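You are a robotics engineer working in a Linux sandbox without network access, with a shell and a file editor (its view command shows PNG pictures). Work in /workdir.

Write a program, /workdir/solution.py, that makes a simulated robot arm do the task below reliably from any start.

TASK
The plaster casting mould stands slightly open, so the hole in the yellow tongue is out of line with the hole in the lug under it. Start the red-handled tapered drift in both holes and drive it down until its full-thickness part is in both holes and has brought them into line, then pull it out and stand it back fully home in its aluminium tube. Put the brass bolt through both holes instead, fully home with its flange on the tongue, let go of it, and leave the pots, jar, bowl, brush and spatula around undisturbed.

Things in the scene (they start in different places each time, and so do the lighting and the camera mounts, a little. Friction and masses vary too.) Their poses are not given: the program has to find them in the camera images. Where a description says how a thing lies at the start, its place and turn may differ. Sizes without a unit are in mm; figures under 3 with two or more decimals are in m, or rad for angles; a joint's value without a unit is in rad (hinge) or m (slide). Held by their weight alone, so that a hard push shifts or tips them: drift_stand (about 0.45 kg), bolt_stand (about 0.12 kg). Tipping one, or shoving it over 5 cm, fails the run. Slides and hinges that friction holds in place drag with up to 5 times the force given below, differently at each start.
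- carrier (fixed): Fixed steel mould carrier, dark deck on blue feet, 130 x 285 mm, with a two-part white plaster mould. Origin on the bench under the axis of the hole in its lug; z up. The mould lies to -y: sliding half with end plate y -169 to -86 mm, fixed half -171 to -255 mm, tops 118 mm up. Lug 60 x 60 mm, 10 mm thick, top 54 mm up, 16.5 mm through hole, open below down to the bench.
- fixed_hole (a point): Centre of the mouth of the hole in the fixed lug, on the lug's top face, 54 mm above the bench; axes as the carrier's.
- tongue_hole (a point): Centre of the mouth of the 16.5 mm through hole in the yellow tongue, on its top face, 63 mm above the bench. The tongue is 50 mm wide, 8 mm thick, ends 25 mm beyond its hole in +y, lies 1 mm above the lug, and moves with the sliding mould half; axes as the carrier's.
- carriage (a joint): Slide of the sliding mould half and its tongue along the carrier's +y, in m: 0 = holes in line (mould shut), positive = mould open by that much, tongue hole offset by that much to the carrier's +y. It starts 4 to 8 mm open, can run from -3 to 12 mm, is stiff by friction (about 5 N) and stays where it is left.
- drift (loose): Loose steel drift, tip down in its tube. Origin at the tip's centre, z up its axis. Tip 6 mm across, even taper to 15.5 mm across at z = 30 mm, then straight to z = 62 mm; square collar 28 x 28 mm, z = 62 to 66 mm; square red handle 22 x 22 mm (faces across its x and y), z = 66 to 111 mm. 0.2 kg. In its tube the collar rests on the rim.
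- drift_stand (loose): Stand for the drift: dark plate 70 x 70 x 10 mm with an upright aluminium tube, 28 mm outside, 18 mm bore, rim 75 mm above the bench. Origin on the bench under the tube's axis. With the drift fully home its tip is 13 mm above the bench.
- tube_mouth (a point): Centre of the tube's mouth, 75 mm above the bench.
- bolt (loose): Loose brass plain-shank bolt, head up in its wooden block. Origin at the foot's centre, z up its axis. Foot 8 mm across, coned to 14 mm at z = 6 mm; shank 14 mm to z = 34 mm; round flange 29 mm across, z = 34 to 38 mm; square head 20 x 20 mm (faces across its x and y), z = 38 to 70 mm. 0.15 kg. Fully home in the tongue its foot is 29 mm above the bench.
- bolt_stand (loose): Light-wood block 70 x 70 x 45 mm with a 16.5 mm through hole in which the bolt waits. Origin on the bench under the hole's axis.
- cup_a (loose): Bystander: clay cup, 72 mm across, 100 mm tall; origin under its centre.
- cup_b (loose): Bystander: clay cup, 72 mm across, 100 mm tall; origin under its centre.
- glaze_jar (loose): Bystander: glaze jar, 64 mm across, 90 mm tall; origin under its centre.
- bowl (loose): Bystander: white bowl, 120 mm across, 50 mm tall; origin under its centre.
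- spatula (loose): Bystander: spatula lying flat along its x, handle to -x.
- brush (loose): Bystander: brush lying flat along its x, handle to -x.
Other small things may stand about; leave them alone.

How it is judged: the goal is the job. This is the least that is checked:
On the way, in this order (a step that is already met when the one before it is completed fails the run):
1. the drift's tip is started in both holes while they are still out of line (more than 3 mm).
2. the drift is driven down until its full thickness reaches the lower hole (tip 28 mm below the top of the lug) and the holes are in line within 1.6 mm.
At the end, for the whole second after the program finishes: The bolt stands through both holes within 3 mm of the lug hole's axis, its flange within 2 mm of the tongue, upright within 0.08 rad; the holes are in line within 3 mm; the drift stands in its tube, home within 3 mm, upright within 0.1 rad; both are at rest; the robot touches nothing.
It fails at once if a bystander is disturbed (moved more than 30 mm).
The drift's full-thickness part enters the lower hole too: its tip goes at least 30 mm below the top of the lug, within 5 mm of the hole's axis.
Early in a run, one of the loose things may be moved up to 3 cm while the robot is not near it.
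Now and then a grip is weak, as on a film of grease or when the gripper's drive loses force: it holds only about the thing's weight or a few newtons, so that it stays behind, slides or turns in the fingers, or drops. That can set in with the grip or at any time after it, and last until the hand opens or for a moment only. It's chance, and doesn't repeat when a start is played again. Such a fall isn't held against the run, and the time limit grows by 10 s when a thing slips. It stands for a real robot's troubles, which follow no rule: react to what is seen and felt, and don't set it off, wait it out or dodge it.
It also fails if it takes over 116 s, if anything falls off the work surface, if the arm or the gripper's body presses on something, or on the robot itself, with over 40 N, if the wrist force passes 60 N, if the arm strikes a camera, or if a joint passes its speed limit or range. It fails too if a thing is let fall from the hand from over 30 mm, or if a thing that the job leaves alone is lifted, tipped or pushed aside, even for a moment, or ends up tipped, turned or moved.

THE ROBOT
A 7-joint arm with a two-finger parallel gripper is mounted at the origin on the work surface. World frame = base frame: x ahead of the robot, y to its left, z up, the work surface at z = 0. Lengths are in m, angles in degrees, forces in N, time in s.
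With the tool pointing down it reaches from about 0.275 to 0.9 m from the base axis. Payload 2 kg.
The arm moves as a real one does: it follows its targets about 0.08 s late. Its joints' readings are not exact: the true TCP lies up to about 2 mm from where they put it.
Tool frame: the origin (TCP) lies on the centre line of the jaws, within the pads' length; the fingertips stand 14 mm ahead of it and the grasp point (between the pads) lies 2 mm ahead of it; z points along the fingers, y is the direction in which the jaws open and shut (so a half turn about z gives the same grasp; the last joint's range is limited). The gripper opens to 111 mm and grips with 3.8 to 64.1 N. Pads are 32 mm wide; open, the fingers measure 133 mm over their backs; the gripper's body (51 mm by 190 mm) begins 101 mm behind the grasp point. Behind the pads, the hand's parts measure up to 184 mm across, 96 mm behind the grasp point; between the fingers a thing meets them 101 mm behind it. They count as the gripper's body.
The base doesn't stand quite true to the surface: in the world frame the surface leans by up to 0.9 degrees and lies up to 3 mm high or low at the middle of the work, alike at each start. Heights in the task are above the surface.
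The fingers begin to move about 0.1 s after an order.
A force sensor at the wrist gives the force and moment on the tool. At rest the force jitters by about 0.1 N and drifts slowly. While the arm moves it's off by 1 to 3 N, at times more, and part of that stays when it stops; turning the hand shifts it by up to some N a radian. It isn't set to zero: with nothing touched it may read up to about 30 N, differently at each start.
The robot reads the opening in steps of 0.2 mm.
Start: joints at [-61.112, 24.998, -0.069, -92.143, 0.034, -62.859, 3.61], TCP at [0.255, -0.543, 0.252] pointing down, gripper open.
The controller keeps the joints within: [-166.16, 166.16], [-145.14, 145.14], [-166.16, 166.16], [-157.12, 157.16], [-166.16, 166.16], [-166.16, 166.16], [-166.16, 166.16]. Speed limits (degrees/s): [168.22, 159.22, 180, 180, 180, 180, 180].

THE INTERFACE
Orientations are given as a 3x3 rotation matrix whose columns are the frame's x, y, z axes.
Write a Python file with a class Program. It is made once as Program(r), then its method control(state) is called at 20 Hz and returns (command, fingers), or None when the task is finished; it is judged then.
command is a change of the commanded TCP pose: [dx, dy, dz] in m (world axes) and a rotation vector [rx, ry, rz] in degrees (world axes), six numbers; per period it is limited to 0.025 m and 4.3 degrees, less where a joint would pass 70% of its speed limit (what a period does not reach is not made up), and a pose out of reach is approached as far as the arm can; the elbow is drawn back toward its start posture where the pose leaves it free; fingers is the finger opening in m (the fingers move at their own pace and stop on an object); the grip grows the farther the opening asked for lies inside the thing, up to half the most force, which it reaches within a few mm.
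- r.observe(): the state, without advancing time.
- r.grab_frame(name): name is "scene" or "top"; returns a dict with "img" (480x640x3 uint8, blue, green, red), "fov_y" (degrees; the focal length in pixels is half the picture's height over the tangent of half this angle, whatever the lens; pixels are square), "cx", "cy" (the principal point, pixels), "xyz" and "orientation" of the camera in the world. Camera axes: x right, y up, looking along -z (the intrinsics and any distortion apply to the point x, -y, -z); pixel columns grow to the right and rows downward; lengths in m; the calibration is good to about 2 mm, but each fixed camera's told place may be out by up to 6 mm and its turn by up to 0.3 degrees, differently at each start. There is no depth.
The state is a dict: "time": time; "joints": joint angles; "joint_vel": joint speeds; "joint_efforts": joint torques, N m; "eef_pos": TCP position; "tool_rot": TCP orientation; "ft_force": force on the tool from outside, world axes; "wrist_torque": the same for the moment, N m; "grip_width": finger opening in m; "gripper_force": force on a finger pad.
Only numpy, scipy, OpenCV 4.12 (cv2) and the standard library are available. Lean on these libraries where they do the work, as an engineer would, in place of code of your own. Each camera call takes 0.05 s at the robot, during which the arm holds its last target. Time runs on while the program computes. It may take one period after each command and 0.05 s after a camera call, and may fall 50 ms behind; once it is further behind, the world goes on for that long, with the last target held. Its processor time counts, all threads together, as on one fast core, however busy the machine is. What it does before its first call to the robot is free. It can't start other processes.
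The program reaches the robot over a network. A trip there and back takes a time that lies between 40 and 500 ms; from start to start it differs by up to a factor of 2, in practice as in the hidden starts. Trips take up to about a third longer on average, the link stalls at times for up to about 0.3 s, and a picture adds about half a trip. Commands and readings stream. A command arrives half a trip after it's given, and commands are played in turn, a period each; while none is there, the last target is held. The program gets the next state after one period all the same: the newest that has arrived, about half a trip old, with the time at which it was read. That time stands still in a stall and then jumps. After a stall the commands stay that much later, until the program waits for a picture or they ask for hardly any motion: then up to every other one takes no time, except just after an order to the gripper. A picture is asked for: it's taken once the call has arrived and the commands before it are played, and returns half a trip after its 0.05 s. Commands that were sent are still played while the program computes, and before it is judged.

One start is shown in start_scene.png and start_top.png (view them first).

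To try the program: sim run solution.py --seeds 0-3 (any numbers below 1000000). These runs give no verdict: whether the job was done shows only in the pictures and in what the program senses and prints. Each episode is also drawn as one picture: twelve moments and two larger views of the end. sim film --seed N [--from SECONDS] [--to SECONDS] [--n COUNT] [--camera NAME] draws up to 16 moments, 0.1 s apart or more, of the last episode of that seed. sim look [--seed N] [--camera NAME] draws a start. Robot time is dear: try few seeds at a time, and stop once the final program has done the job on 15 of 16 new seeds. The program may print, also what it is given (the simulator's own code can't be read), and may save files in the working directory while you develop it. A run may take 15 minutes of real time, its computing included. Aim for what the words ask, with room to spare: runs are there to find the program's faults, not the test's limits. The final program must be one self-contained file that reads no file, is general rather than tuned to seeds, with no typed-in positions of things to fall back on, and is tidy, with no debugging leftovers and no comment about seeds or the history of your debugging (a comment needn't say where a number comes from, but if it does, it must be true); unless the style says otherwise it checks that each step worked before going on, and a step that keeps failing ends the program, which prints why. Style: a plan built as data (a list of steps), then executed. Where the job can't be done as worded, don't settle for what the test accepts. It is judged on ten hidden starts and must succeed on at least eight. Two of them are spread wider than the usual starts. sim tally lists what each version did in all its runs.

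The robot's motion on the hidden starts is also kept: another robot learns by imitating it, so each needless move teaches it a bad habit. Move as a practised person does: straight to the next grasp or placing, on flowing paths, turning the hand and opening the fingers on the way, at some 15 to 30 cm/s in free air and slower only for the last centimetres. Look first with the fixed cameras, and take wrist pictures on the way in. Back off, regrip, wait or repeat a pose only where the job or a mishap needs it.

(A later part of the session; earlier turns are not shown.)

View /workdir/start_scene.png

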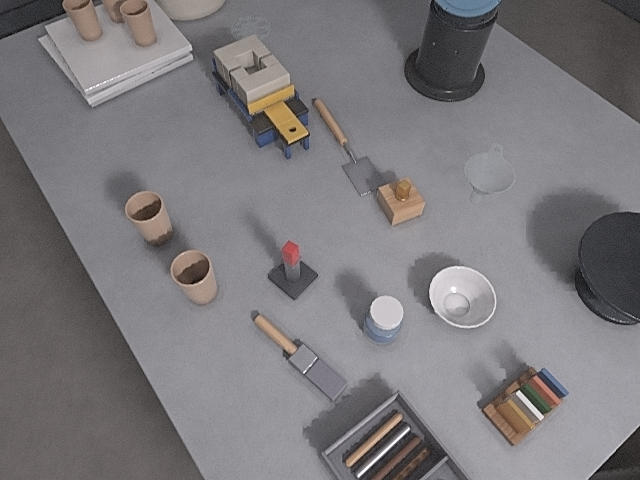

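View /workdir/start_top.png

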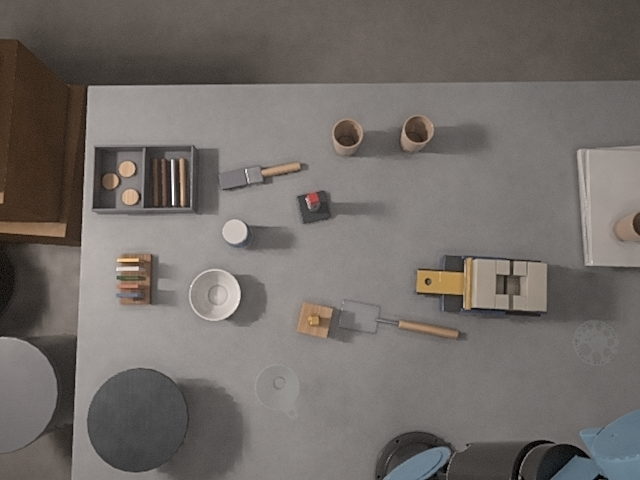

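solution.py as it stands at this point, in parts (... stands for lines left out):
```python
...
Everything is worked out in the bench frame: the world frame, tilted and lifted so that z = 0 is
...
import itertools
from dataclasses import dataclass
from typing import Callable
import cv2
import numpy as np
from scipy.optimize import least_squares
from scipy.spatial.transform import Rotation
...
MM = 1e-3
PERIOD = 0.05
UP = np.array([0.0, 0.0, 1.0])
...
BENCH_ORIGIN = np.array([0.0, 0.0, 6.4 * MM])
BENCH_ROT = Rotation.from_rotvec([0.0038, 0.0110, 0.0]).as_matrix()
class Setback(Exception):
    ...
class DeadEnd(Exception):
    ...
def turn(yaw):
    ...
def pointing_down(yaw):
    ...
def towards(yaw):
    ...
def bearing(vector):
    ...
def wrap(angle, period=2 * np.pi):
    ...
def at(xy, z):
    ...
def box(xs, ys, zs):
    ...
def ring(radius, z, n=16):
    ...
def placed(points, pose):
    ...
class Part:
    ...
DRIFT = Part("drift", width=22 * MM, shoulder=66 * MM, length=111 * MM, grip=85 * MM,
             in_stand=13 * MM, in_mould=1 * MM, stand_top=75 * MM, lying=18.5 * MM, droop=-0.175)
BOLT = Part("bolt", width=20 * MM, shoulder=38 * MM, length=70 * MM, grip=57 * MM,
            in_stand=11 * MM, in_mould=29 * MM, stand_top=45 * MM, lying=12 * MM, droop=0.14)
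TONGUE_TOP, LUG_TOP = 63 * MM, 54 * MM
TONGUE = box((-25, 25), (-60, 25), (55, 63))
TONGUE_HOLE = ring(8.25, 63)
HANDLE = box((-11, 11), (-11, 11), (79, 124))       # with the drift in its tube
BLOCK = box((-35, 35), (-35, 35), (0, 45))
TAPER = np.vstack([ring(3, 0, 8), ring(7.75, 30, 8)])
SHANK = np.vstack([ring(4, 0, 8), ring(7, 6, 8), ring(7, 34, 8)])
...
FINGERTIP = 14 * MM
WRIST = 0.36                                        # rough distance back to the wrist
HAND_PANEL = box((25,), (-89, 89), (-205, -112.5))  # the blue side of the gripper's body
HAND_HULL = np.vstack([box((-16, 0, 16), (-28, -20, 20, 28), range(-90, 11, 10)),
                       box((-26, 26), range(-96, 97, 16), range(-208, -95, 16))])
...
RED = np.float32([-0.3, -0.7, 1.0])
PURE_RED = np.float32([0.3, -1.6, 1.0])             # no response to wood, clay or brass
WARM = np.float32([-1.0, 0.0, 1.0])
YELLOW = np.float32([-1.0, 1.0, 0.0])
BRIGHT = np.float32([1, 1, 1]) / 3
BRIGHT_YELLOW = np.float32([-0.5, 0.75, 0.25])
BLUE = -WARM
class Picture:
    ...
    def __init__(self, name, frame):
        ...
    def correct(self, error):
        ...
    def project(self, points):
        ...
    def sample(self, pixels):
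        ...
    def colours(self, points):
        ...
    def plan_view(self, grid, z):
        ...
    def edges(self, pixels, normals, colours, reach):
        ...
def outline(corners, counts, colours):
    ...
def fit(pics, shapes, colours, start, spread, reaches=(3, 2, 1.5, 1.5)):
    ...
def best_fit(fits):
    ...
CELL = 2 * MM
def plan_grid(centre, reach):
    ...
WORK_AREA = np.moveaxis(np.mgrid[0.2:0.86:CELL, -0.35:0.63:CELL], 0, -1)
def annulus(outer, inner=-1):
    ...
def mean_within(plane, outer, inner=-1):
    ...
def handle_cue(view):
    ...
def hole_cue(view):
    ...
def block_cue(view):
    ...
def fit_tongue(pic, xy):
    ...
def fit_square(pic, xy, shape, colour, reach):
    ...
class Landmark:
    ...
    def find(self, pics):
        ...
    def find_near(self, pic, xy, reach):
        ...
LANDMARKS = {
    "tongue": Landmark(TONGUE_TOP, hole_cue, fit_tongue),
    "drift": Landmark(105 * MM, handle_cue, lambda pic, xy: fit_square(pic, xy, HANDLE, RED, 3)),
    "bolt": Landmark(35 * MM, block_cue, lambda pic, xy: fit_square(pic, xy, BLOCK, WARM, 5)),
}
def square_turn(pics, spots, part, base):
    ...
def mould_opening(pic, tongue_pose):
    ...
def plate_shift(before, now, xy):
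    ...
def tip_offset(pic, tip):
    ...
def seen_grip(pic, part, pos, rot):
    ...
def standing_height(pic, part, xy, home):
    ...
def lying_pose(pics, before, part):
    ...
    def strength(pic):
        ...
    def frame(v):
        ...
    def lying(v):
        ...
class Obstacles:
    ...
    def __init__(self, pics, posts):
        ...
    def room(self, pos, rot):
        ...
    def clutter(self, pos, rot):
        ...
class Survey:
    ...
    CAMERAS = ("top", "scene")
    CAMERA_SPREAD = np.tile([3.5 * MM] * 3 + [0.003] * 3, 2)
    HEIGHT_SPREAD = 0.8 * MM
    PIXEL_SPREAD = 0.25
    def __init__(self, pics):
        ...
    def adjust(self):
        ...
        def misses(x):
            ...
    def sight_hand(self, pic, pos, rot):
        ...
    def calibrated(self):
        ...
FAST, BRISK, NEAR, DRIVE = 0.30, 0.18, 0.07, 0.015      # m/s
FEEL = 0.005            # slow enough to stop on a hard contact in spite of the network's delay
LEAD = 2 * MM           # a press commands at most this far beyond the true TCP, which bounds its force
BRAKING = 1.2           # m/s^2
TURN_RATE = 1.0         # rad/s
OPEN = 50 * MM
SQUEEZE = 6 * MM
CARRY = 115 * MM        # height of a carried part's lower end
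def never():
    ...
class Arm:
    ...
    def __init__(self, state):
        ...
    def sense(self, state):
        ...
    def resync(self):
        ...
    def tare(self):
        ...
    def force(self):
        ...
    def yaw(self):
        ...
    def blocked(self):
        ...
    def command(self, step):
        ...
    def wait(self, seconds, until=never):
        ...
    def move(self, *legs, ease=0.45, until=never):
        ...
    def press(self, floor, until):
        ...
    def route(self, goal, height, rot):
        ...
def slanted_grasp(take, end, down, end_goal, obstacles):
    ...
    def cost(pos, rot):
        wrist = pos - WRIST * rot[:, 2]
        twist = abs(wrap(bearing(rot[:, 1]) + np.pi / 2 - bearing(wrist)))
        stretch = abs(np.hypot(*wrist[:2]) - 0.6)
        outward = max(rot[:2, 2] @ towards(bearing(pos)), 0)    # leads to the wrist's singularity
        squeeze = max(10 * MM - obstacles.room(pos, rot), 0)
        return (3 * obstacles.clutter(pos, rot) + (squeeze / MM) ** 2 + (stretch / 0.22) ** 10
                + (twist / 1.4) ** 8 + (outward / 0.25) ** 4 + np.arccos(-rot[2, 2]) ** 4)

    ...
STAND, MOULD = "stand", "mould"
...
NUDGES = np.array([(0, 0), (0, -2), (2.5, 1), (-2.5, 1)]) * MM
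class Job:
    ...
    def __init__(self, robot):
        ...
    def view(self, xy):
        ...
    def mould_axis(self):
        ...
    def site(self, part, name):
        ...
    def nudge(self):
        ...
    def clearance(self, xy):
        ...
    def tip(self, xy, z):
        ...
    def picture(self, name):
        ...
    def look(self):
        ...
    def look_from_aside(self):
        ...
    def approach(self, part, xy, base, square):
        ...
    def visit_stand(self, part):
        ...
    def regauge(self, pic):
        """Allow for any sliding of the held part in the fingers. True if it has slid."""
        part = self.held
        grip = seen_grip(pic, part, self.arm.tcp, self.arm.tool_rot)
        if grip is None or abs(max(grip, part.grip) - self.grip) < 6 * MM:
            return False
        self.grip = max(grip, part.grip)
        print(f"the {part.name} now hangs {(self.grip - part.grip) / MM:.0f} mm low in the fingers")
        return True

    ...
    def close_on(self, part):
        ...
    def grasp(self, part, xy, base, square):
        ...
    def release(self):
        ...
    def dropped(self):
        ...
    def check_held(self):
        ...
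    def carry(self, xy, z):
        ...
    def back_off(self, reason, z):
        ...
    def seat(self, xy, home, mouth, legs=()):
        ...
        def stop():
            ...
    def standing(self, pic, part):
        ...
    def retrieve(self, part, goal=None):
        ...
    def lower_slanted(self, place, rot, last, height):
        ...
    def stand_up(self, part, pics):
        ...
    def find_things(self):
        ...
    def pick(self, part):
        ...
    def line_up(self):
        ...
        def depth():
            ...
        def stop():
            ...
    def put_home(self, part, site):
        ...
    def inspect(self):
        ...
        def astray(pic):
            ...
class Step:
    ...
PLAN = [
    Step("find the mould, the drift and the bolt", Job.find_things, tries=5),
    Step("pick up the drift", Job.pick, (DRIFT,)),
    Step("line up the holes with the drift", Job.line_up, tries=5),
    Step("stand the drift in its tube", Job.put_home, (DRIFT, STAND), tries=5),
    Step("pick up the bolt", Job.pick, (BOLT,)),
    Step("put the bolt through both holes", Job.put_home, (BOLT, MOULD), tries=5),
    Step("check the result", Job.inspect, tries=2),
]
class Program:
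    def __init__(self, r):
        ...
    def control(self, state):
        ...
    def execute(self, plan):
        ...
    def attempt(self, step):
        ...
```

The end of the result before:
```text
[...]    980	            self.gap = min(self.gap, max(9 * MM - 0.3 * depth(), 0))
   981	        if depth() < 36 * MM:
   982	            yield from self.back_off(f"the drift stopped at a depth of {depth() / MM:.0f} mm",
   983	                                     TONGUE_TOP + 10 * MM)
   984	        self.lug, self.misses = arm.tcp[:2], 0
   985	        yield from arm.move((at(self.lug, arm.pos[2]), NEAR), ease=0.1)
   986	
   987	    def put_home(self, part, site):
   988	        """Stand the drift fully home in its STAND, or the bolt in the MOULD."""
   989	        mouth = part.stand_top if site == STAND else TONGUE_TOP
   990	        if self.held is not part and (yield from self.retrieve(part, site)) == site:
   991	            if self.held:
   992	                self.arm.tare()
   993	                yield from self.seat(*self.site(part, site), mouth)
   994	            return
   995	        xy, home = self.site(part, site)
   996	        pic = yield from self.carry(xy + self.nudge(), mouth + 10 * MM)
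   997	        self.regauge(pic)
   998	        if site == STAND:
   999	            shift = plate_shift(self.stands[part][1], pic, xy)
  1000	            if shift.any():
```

```bash
cd /workdir && cat -n solution.py | sed -n 1000,1200p; cat hook.py; sim tally
```

```text
  1000	            if shift.any():
  1001	                print(f"the {part.name}'s stand has moved {np.linalg.norm(shift) / MM:.0f} mm")
  1002	                xy = xy + shift
  1003	                self.stands[part] = xy, pic
  1004	                yield from self.arm.move((self.tip(xy, mouth + 10 * MM), NEAR))
  1005	            stages = [(mouth - 3 * MM, NEAR / 2), (home + 4 * MM, NEAR)]
  1006	        else:
  1007	            stages = [(mouth + 2 * MM, NEAR / 2), (mouth - 3 * MM, FEEL), (LUG_TOP - 6 * MM, DRIVE),
  1008	                      (home + 4 * MM, NEAR / 2)]
  1009	        xy = xy + self.nudge()
  1010	        yield from self.seat(xy, home, mouth, [(self.tip(xy, z), speed) for z, speed in stages])
  1011	
  1012	    def inspect(self):
  1013	        """Lift the hand clear and see that both parts are home; put back one that is not."""
  1014	        def astray(pic):
  1015	            for part, site in ((DRIFT, STAND), (BOLT, MOULD)):
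  1016	                xy, home = self.site(part, site)
  1017	                base = standing_height(pic, part, xy, home)
  1018	                if base is None or base > home + 10 * MM:
  1019	                    return part, site
  1020	            return None
  1021	
  1022	        if self.held:
  1023	            yield from self.put_home(self.held, STAND if self.held is DRIFT else MOULD)
  1024	        yield from self.arm.move((at(self.arm.pos, 175 * MM), BRISK))
  1025	        wrong = astray((yield from self.look())) and astray((yield from self.look_from_aside())[1])
  1026	        if wrong:
  1027	            yield from self.put_home(*wrong)
  1028	            yield from self.arm.move((at(self.arm.pos, 175 * MM), BRISK))
  1029	            raise Setback(f"the {wrong[0].name} did not look home")
  1030	
  1031	
  1032	# ---------------------------------------------------------------- the plan
  1033	
  1034	@dataclass(frozen=True)
  1035	class Step:
  1036	    name: str
  1037	    action: Callable
  1038	    args: tuple = ()
  1039	    tries: int = 3
  1040	
  1041	
  1042	PLAN = [
  1043	    Step("find the mould, the drift and the bolt", Job.find_things, tries=5),
  1044	    Step("pick up the drift", Job.pick, (DRIFT,)),
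  1045	    Step("line up the holes with the drift", Job.line_up, tries=5),
  1046	    Step("stand the drift in its tube", Job.put_home, (DRIFT, STAND), tries=5),
  1047	    Step("pick up the bolt", Job.pick, (BOLT,)),
  1048	    Step("put the bolt through both holes", Job.put_home, (BOLT, MOULD), tries=5),
  1049	    Step("check the result", Job.inspect, tries=2),
  1050	]
  1051	
  1052	
  1053	class Program:
  1054	    def __init__(self, r):
  1055	        self.job = Job(r)
  1056	        self.commands = self.execute(PLAN)
  1057	
  1058	    def control(self, state):
  1059	        self.job.arm.sense(state)
  1060	        return next(self.commands, None)
  1061	
  1062	    def execute(self, plan):
  1063	        for step in plan:
  1064	            try:
  1065	                yield from self.attempt(step)
  1066	            except DeadEnd as reason:
  1067	                print(f"stopping, could not {step.name}: {reason}")
  1068	                return
  1069	        print(f"done after {self.job.arm.time:.1f} s")
  1070	
  1071	    def attempt(self, step):
  1072	        for _ in range(step.tries):
  1073	            try:
  1074	                return (yield from step.action(self.job, *step.args))
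  1075	            except Setback as setback:
  1076	                print(f"{self.job.arm.time:.1f} s, {step.name}: {setback}")
  1077	        raise DeadEnd(f"it failed {step.tries} times")


import pickle, glob
_LOG, _PICS, _S = [], [], {'step': '', 'n': 0, 'fired': set()}
_att = Program.attempt
def _attempt(self, step):
    _S['step'] = step.name
    return (yield from _att(self, step))
Program.attempt = _attempt
_pic = Job.picture
def _picture(self, n):
    r = self.robot
    class R:
        observe = staticmethod(r.observe)
        @staticmethod
        def grab_frame(n): _S['f'] = r.grab_frame(n); return _S['f']
    self.robot = R; p = _pic(self, n); self.robot = r
    _PICS.append((_S['step'], n, _S['f'], self.arm.tcp, self.arm.tool_rot)); return p
Job.picture = _picture
_ctl = Program.control
def _control(self, state):
    c = _ctl(self, state); j = self.job; a = j.arm
    _LOG.append((_S['step'], a.time, a.tcp, a.pos, a.force, a.opening, state['gripper_force'], state['joints'], a.width))
    if c is None:
        fn = 'data/run%03d.pkl' % len(glob.glob('data/run*')); pickle.dump((_LOG, _PICS), open(fn, 'wb')); print(fn); return c
    for i, f in enumerate(INJ):
        if i not in _S['fired'] and j.survey and f(_S['step'], j, a): _S['fired'].add(i); _S['n'] = 14; print('  INJECT', i, a.time, a.pos.round(3))
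    if _S['n'] > 0: _S['n'] -= 1; return c[0], max(c[1], 0.031)
    return c
Program.control = _control
versions 1-2: 12 runs
version 3, ex1.py: 1 runs, on seeds 0; peak wrist force 1 N, highest fall 0 mm, largest shift of a thing to be left alone 0 mm
version 4, ex2.py: 1 runs, on seeds 0; peak wrist force 42 N, highest fall 0 mm, largest shift of a thing to be left alone 0 mm
version 5, ex3.py: 1 runs, on seeds 0; peak wrist force 51 N, highest fall 0 mm, largest shift of a thing to be left alone 0 mm
version 6, dev.py: 4 runs, on seeds 1-4; peak wrist force 42 N, highest fall 0 mm, largest shift of a thing to be left alone 1 mm
version 7, dev.py: 2 runs, on seeds 0-1; peak wrist force 11 N, highest fall 89 mm, largest shift of a thing to be left alone 2 mm
version 8, dev.py: 2 runs, on seeds 0-1; peak wrist force 35 N, highest fall 97 mm, largest shift of a thing to be left alone 4 mm
version 9, dev.py: 1 runs, on seeds 0; peak wrist force 37 N, highest fall 87 mm, largest shift of a thing to be left alone 0 mm
version 10, dev.py: 2 runs, on seeds 4-5; peak wrist force 9 N, highest fall 80 mm, largest shift of a thing to be left alone 2 mm
version 11, dev.py: 1 runs, on seeds 6; peak wrist force 8 N, highest fall 1 mm, largest shift of a thing to be left alone 0 mm
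version 12, dev.py: 2 runs, on seeds 8-9; peak wrist force 61 N, highest fall 109 mm, largest shift of a thing to be left alone 4 mm
version 13, dev.py: 1 runs, on seeds 6; peak wrist force 24 N, highest fall 16 mm, largest shift of a thing to be left alone 2 mm
version 14, dev.py: 2 runs, on seeds 9-10; peak wrist force 17 N, highest fall 106 mm, largest shift of a thing to be left alone 12 mm
The program as it stands hasn't run.
```

```bash
cd /workdir && python3 - <<'E'
s=open('solution.py').read()
s=s.replace("self.grip) < 6 * MM:","self.grip) < 7 * MM:")
s=s.replace("""        squeeze = max(10 * MM - obstacles.room(pos, rot), 0)
""","""        squeeze = max(10 * MM - obstacles.room(pos, rot), 0)
        tilt = np.arccos(-rot[2, 2])                            # brings the wrist down among other things
""")
s=s.replace("np.arccos(-rot[2, 2]) ** 4)","3 * (tilt / 1.1) ** 8)")
open('solution.py','w').write(s)
E
awk 'length>110' solution.py; sim run solution.py --seeds 100-103
```

```text
seed 100: ran (37.31 s, 0.22 s of it while the program computed)
  peaks (forces smoothed over 0.04 s; joint_speed as a share of its limit): {'wrist_N': 29.77, 'joint_speed': 0.4}
  printed:
    done after 35.8 s
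seed 101: ran (34.57 s, 0.23 s of it while the program computed)
  peaks (forces smoothed over 0.04 s; joint_speed as a share of its limit): {'wrist_N': 19.59, 'joint_speed': 0.26}
  printed:
    done after 33.1 s
seed 102: ran (34.83 s, 0.25 s of it while the program computed)
  peaks (forces smoothed over 0.04 s; joint_speed as a share of its limit): {'wrist_N': 25.45, 'joint_speed': 0.18}
  printed:
    done after 33.4 s
seed 103: ran (36.87 s, 0.24 s of it while the program computed)
  peaks (forces smoothed over 0.04 s; joint_speed as a share of its limit): {'wrist_N': 23.67, 'joint_speed': 0.34}
  printed:
    done after 35.3 s
seed 100 drawn, picture: /workdir/pics/film_36_100.png
seed 101 drawn, picture: /workdir/pics/film_36_101.png
seed 102 drawn, picture: /workdir/pics/film_36_102.png
seed 103 drawn, picture: /workdir/pics/film_36_103.png
4 run
```

View /workdir/pics/film_36_100.png

View /workdir/pics/film_36_101.png

View /workdir/pics/film_36_102.png

View /workdir/pics/film_36_103.png

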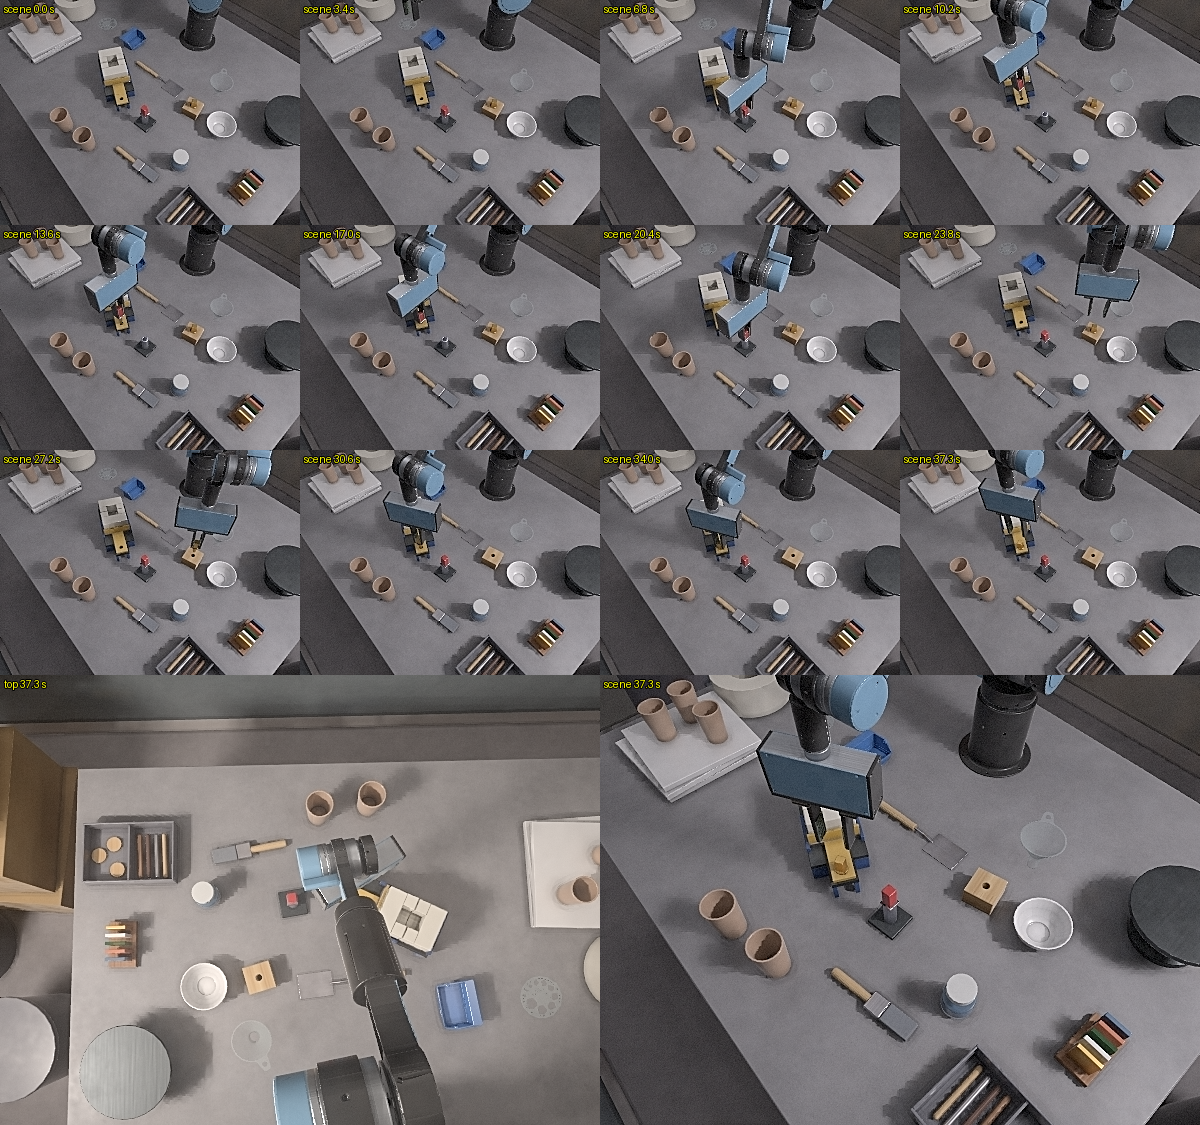

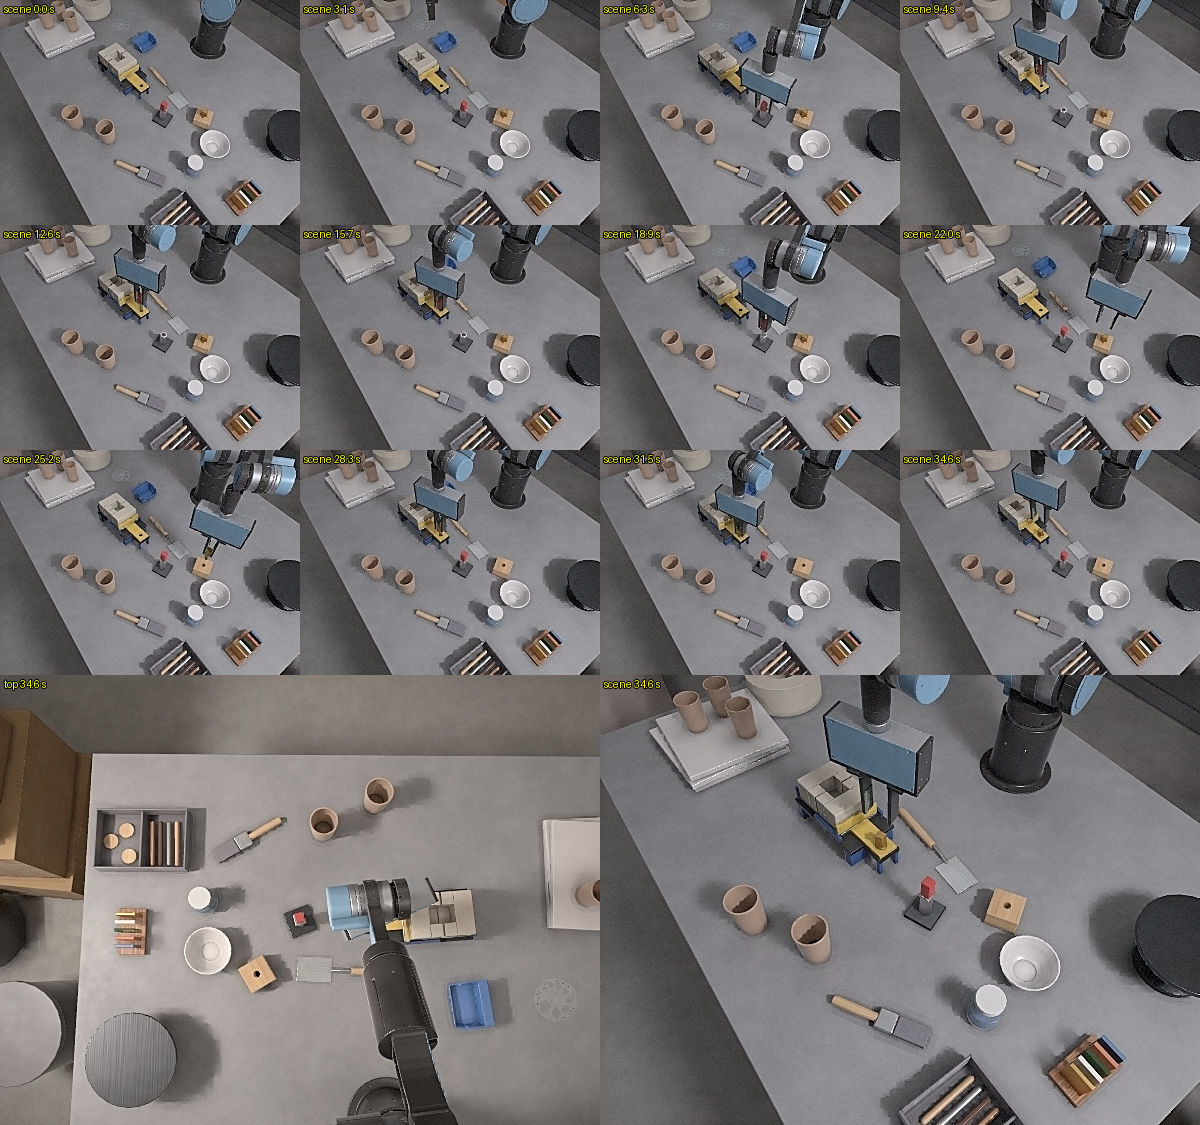

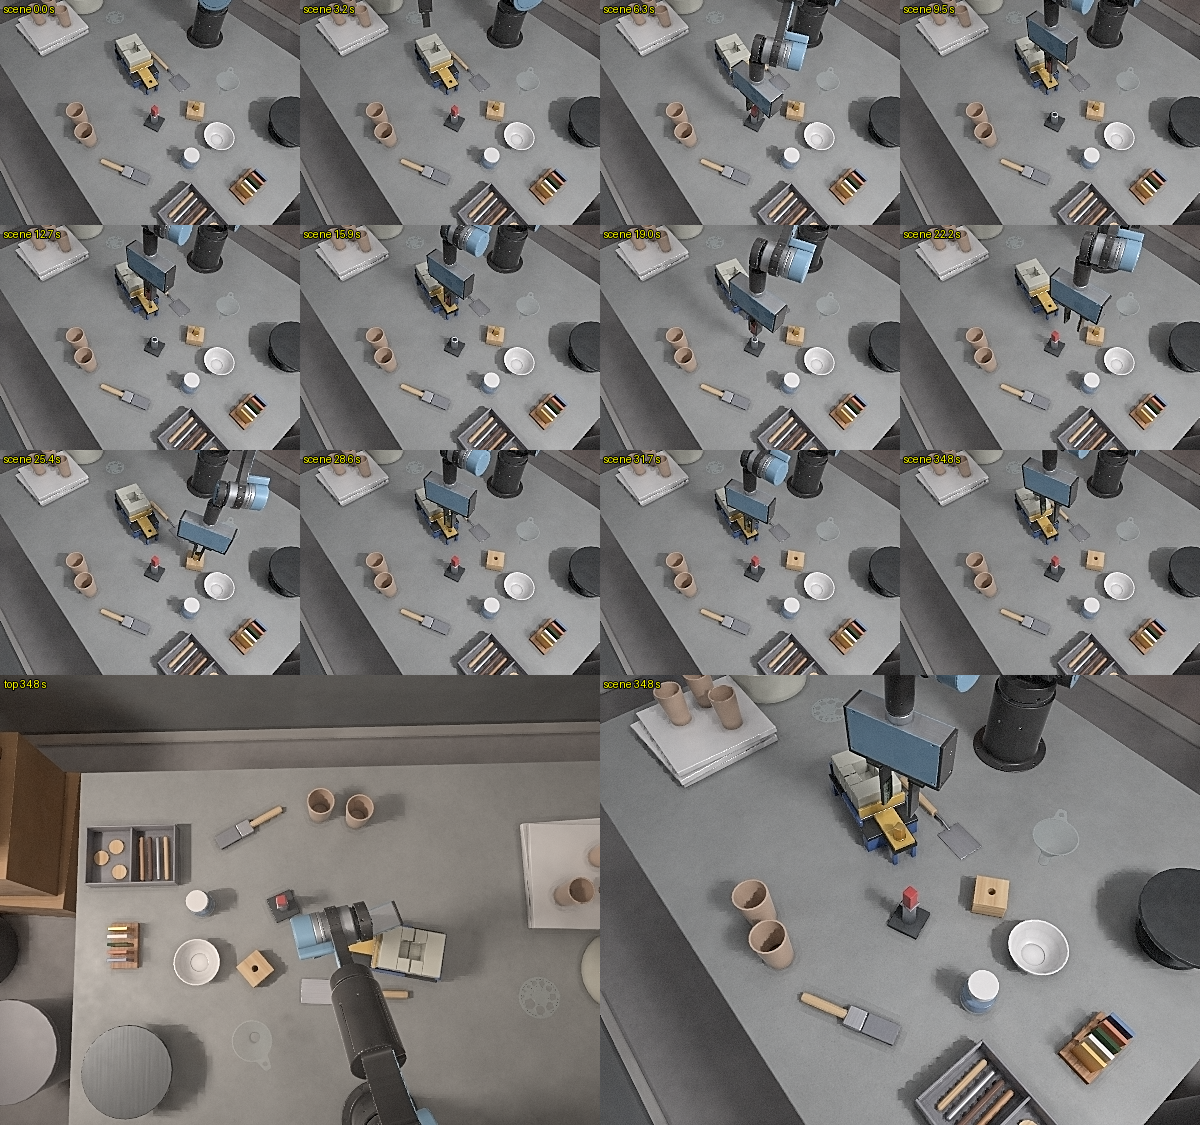

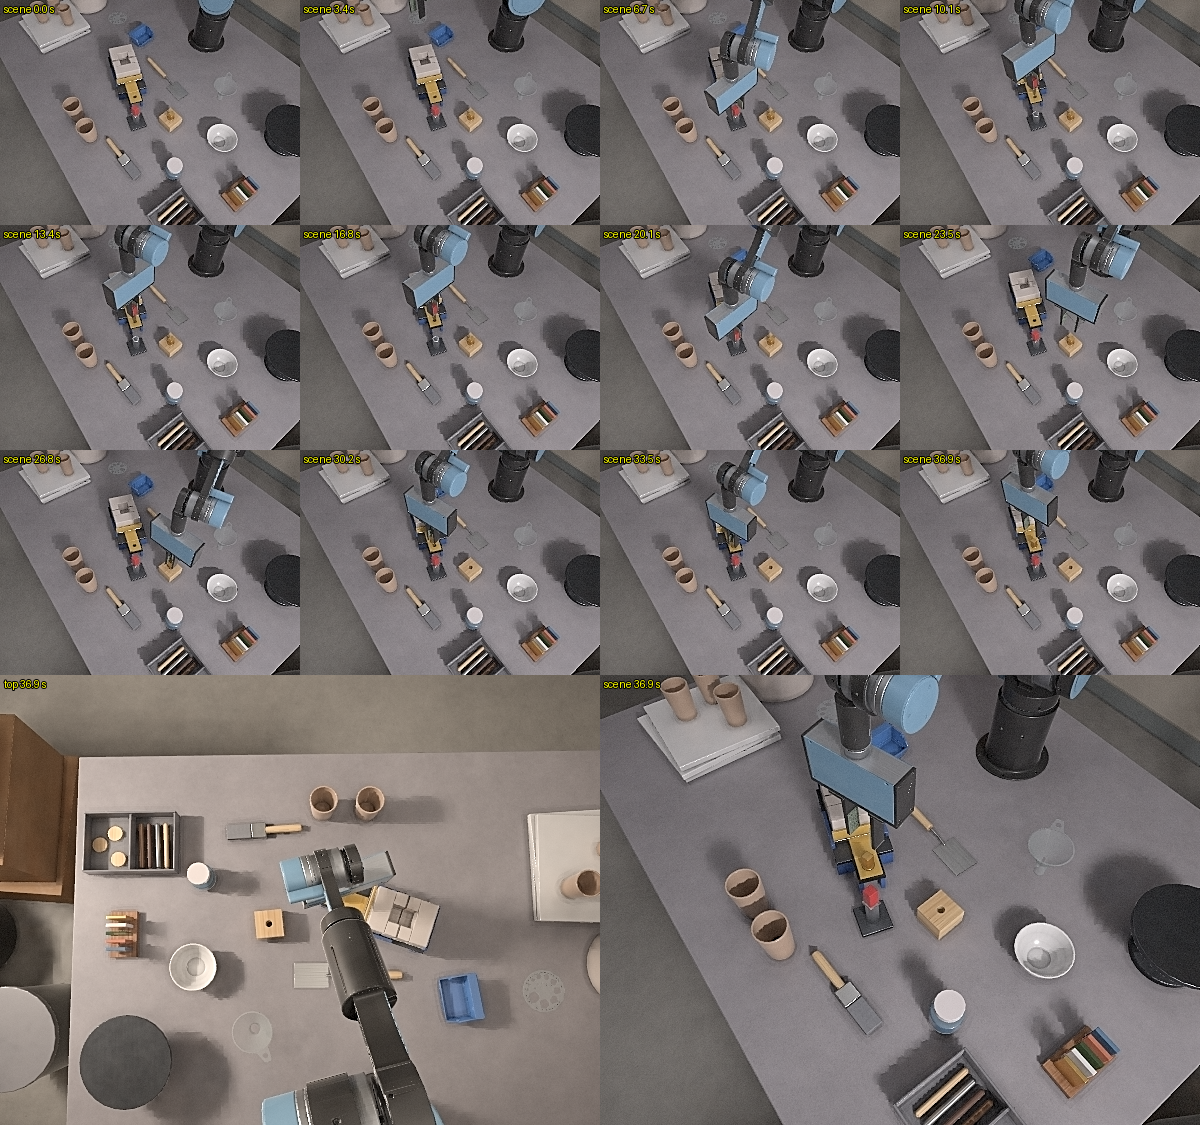

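```bash
cd /workdir && sim run solution.py --seeds 104-107
```

```text
seed 104: ran (34.1 s, 0.24 s of it while the program computed)
  peaks (forces smoothed over 0.04 s; joint_speed as a share of its limit): {'wrist_N': 18.46, 'joint_speed': 0.38}
  printed:
    done after 32.7 s
seed 105: ran (37.46 s, 0.23 s of it while the program computed)
  peaks (forces smoothed over 0.04 s; joint_speed as a share of its limit): {'wrist_N': 20.43, 'joint_speed': 0.32}
  printed:
    done after 35.9 s
seed 106: ran (37.2 s, 0.23 s of it while the program computed)
  peaks (forces smoothed over 0.04 s; joint_speed as a share of its limit): {'wrist_N': 29.15, 'joint_speed': 0.4}
  printed:
    done after 35.8 s
seed 107: ran (37.17 s, 0.23 s of it while the program computed)
  peaks (forces smoothed over 0.04 s; joint_speed as a share of its limit): {'wrist_N': 36.77, 'joint_speed': 0.37}
  printed:
    done after 35.7 s
seed 104 drawn, picture: /workdir/pics/film_40_104.png
seed 105 drawn, picture: /workdir/pics/film_40_105.png
seed 106 drawn, picture: /workdir/pics/film_40_106.png
seed 107 drawn, picture: /workdir/pics/film_40_107.png
4 run
```

```bash
cd /workdir && cat > ends.py <<'E'
import sys,cv2,numpy as np
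ims=[cv2.imread(f)[675:,600:] for f in sys.argv[1:]]
ims=[cv2.resize(i[40:340,130:480],None,fx=2,fy=2,interpolation=cv2.INTER_CUBIC) for i in ims]
cv2.imwrite('pics/ends.png',np.vstack([np.hstack(ims[:2]),np.hstack(ims[2:4])]))
E
python3 ends.py pics/film_40_10[4-7].png
```

View /workdir/pics/ends.png

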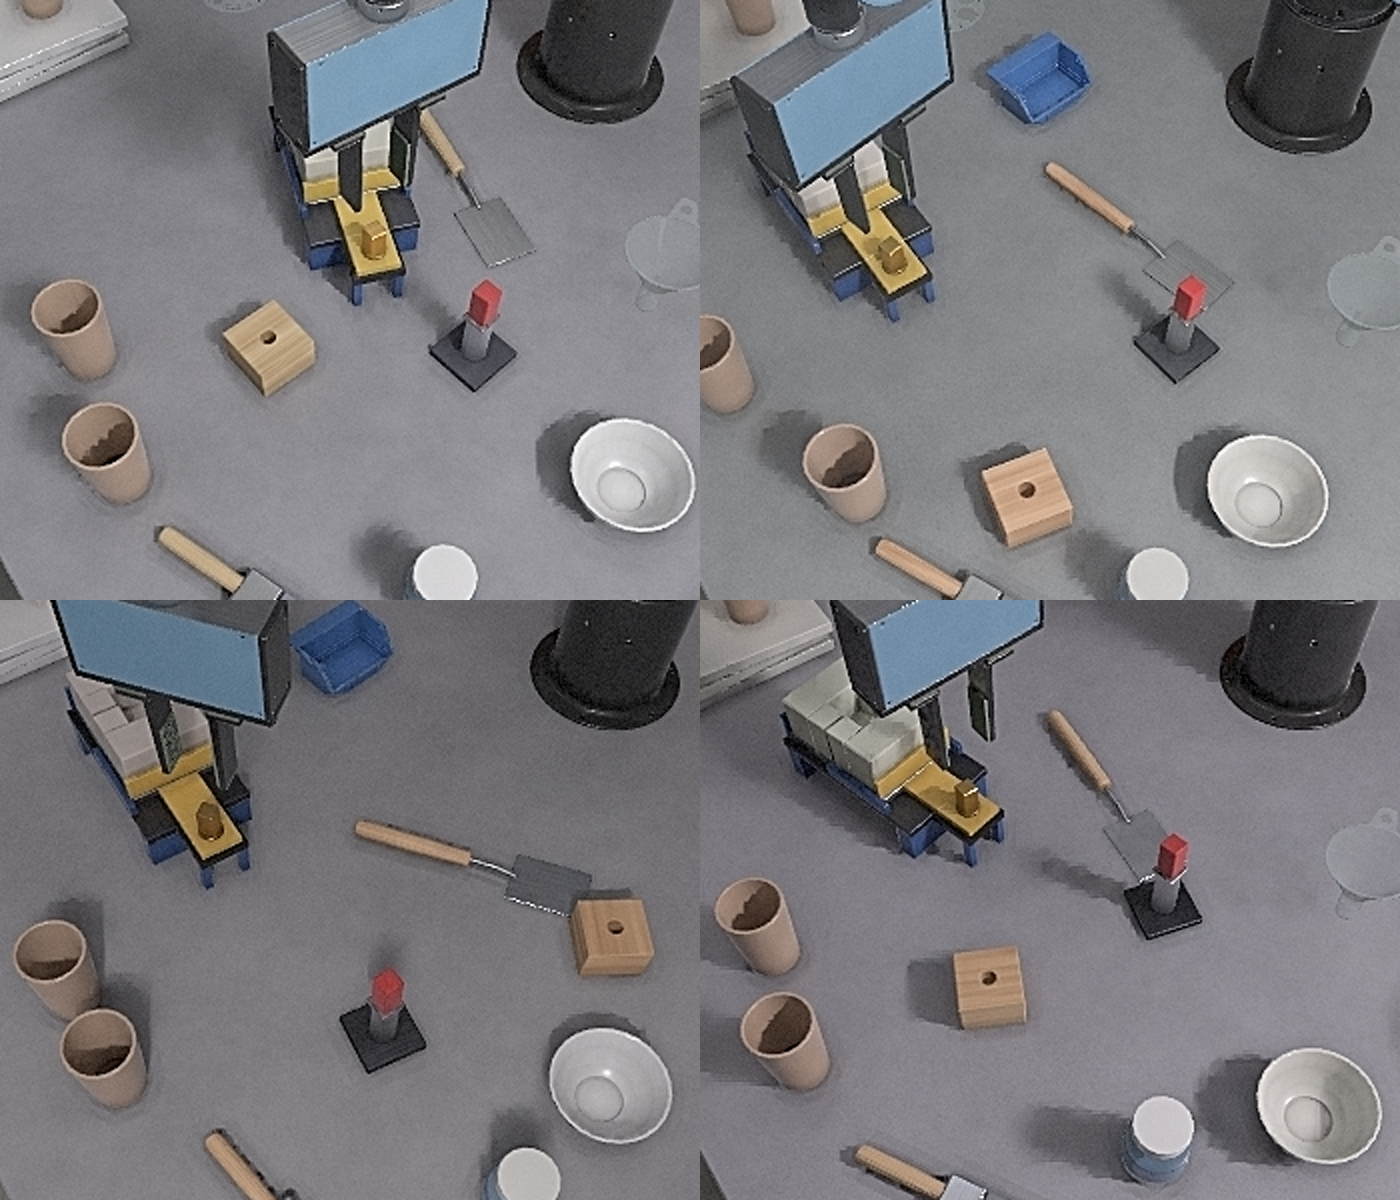

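```bash
cd /workdir && sim run solution.py --seeds 108-111
```

```text
seed 108: ran (33.86 s, 0.26 s of it while the program computed)
  peaks (forces smoothed over 0.04 s; joint_speed as a share of its limit): {'wrist_N': 11.99, 'joint_speed': 0.38}
  printed:
    done after 32.4 s
seed 109: ran (35.55 s, 0.28 s of it while the program computed)
  peaks (forces smoothed over 0.04 s; joint_speed as a share of its limit): {'wrist_N': 21.0, 'joint_speed': 0.4}
  printed:
    done after 34.1 s
seed 110: ran (45.03 s, 0.26 s of it while the program computed)
  peaks (forces smoothed over 0.04 s; joint_speed as a share of its limit): {'wrist_N': 15.68, 'joint_speed': 0.33}
  printed:
    7.9 s, line up the holes with the drift: the drift slipped out of the fingers
    13.0 s, line up the holes with the drift: the fingers did not close on the drift
    done after 43.6 s
seed 111: ran (38.09 s, 0.31 s of it while the program computed)
  peaks (forces smoothed over 0.04 s; joint_speed as a share of its limit): {'wrist_N': 19.39, 'joint_speed': 0.35}
  printed:
    done after 36.5 s
seed 108 drawn, picture: /workdir/pics/film_44_108.png
seed 109 drawn, picture: /workdir/pics/film_44_109.png
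seed 110 drawn, picture: /workdir/pics/film_44_110.png
seed 111 drawn, picture: /workdir/pics/film_44_111.png
4 run
```

```bash
cd /workdir && python3 ends.py pics/film_44_1{08,09,10,11}.png; sim film --seed 110 --from 6 --to 19 --n 16 --camera scene; sim tally | tail -2
```

View /workdir/pics/ends.png

```text
picture: /workdir/pics/part_7_110.png
version 14, dev.py: 2 runs, on seeds 9-10; peak wrist force 17 N, highest fall 106 mm, largest shift of a thing to be left alone 12 mm
version 15, solution.py as it stands: 12 runs, on seeds 100-111; peak wrist force 37 N, highest fall 0 mm, largest shift of a thing to be left alone 3 mm
```

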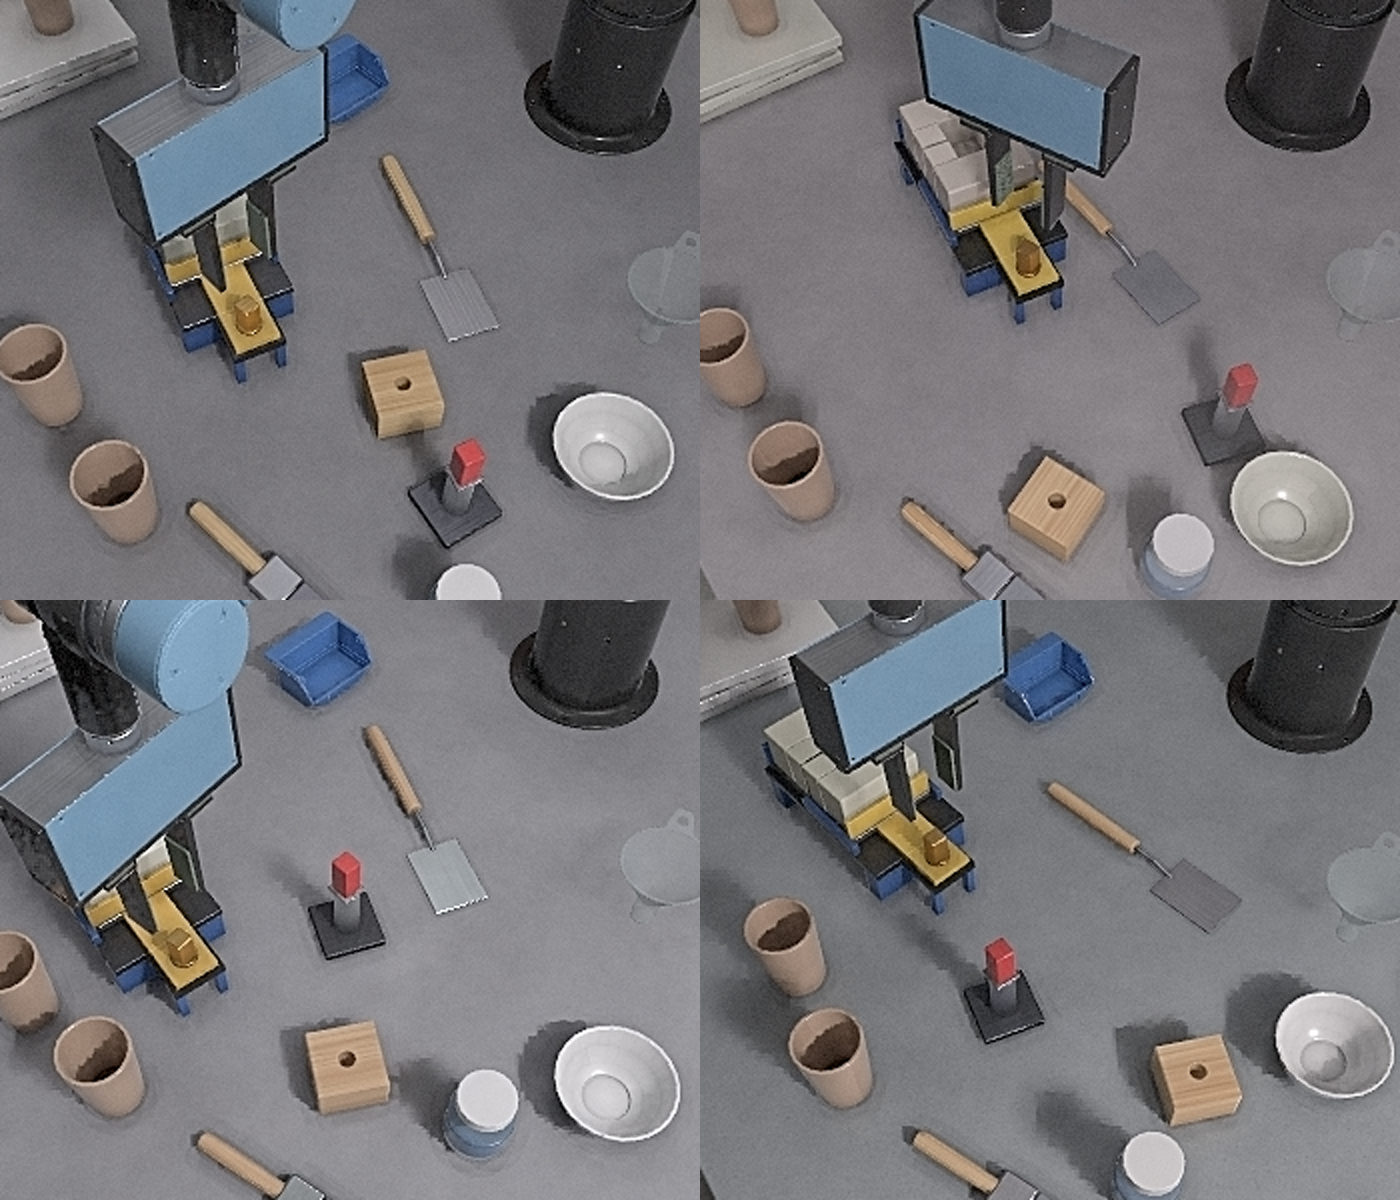

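View /workdir/pics/part_7_110.png

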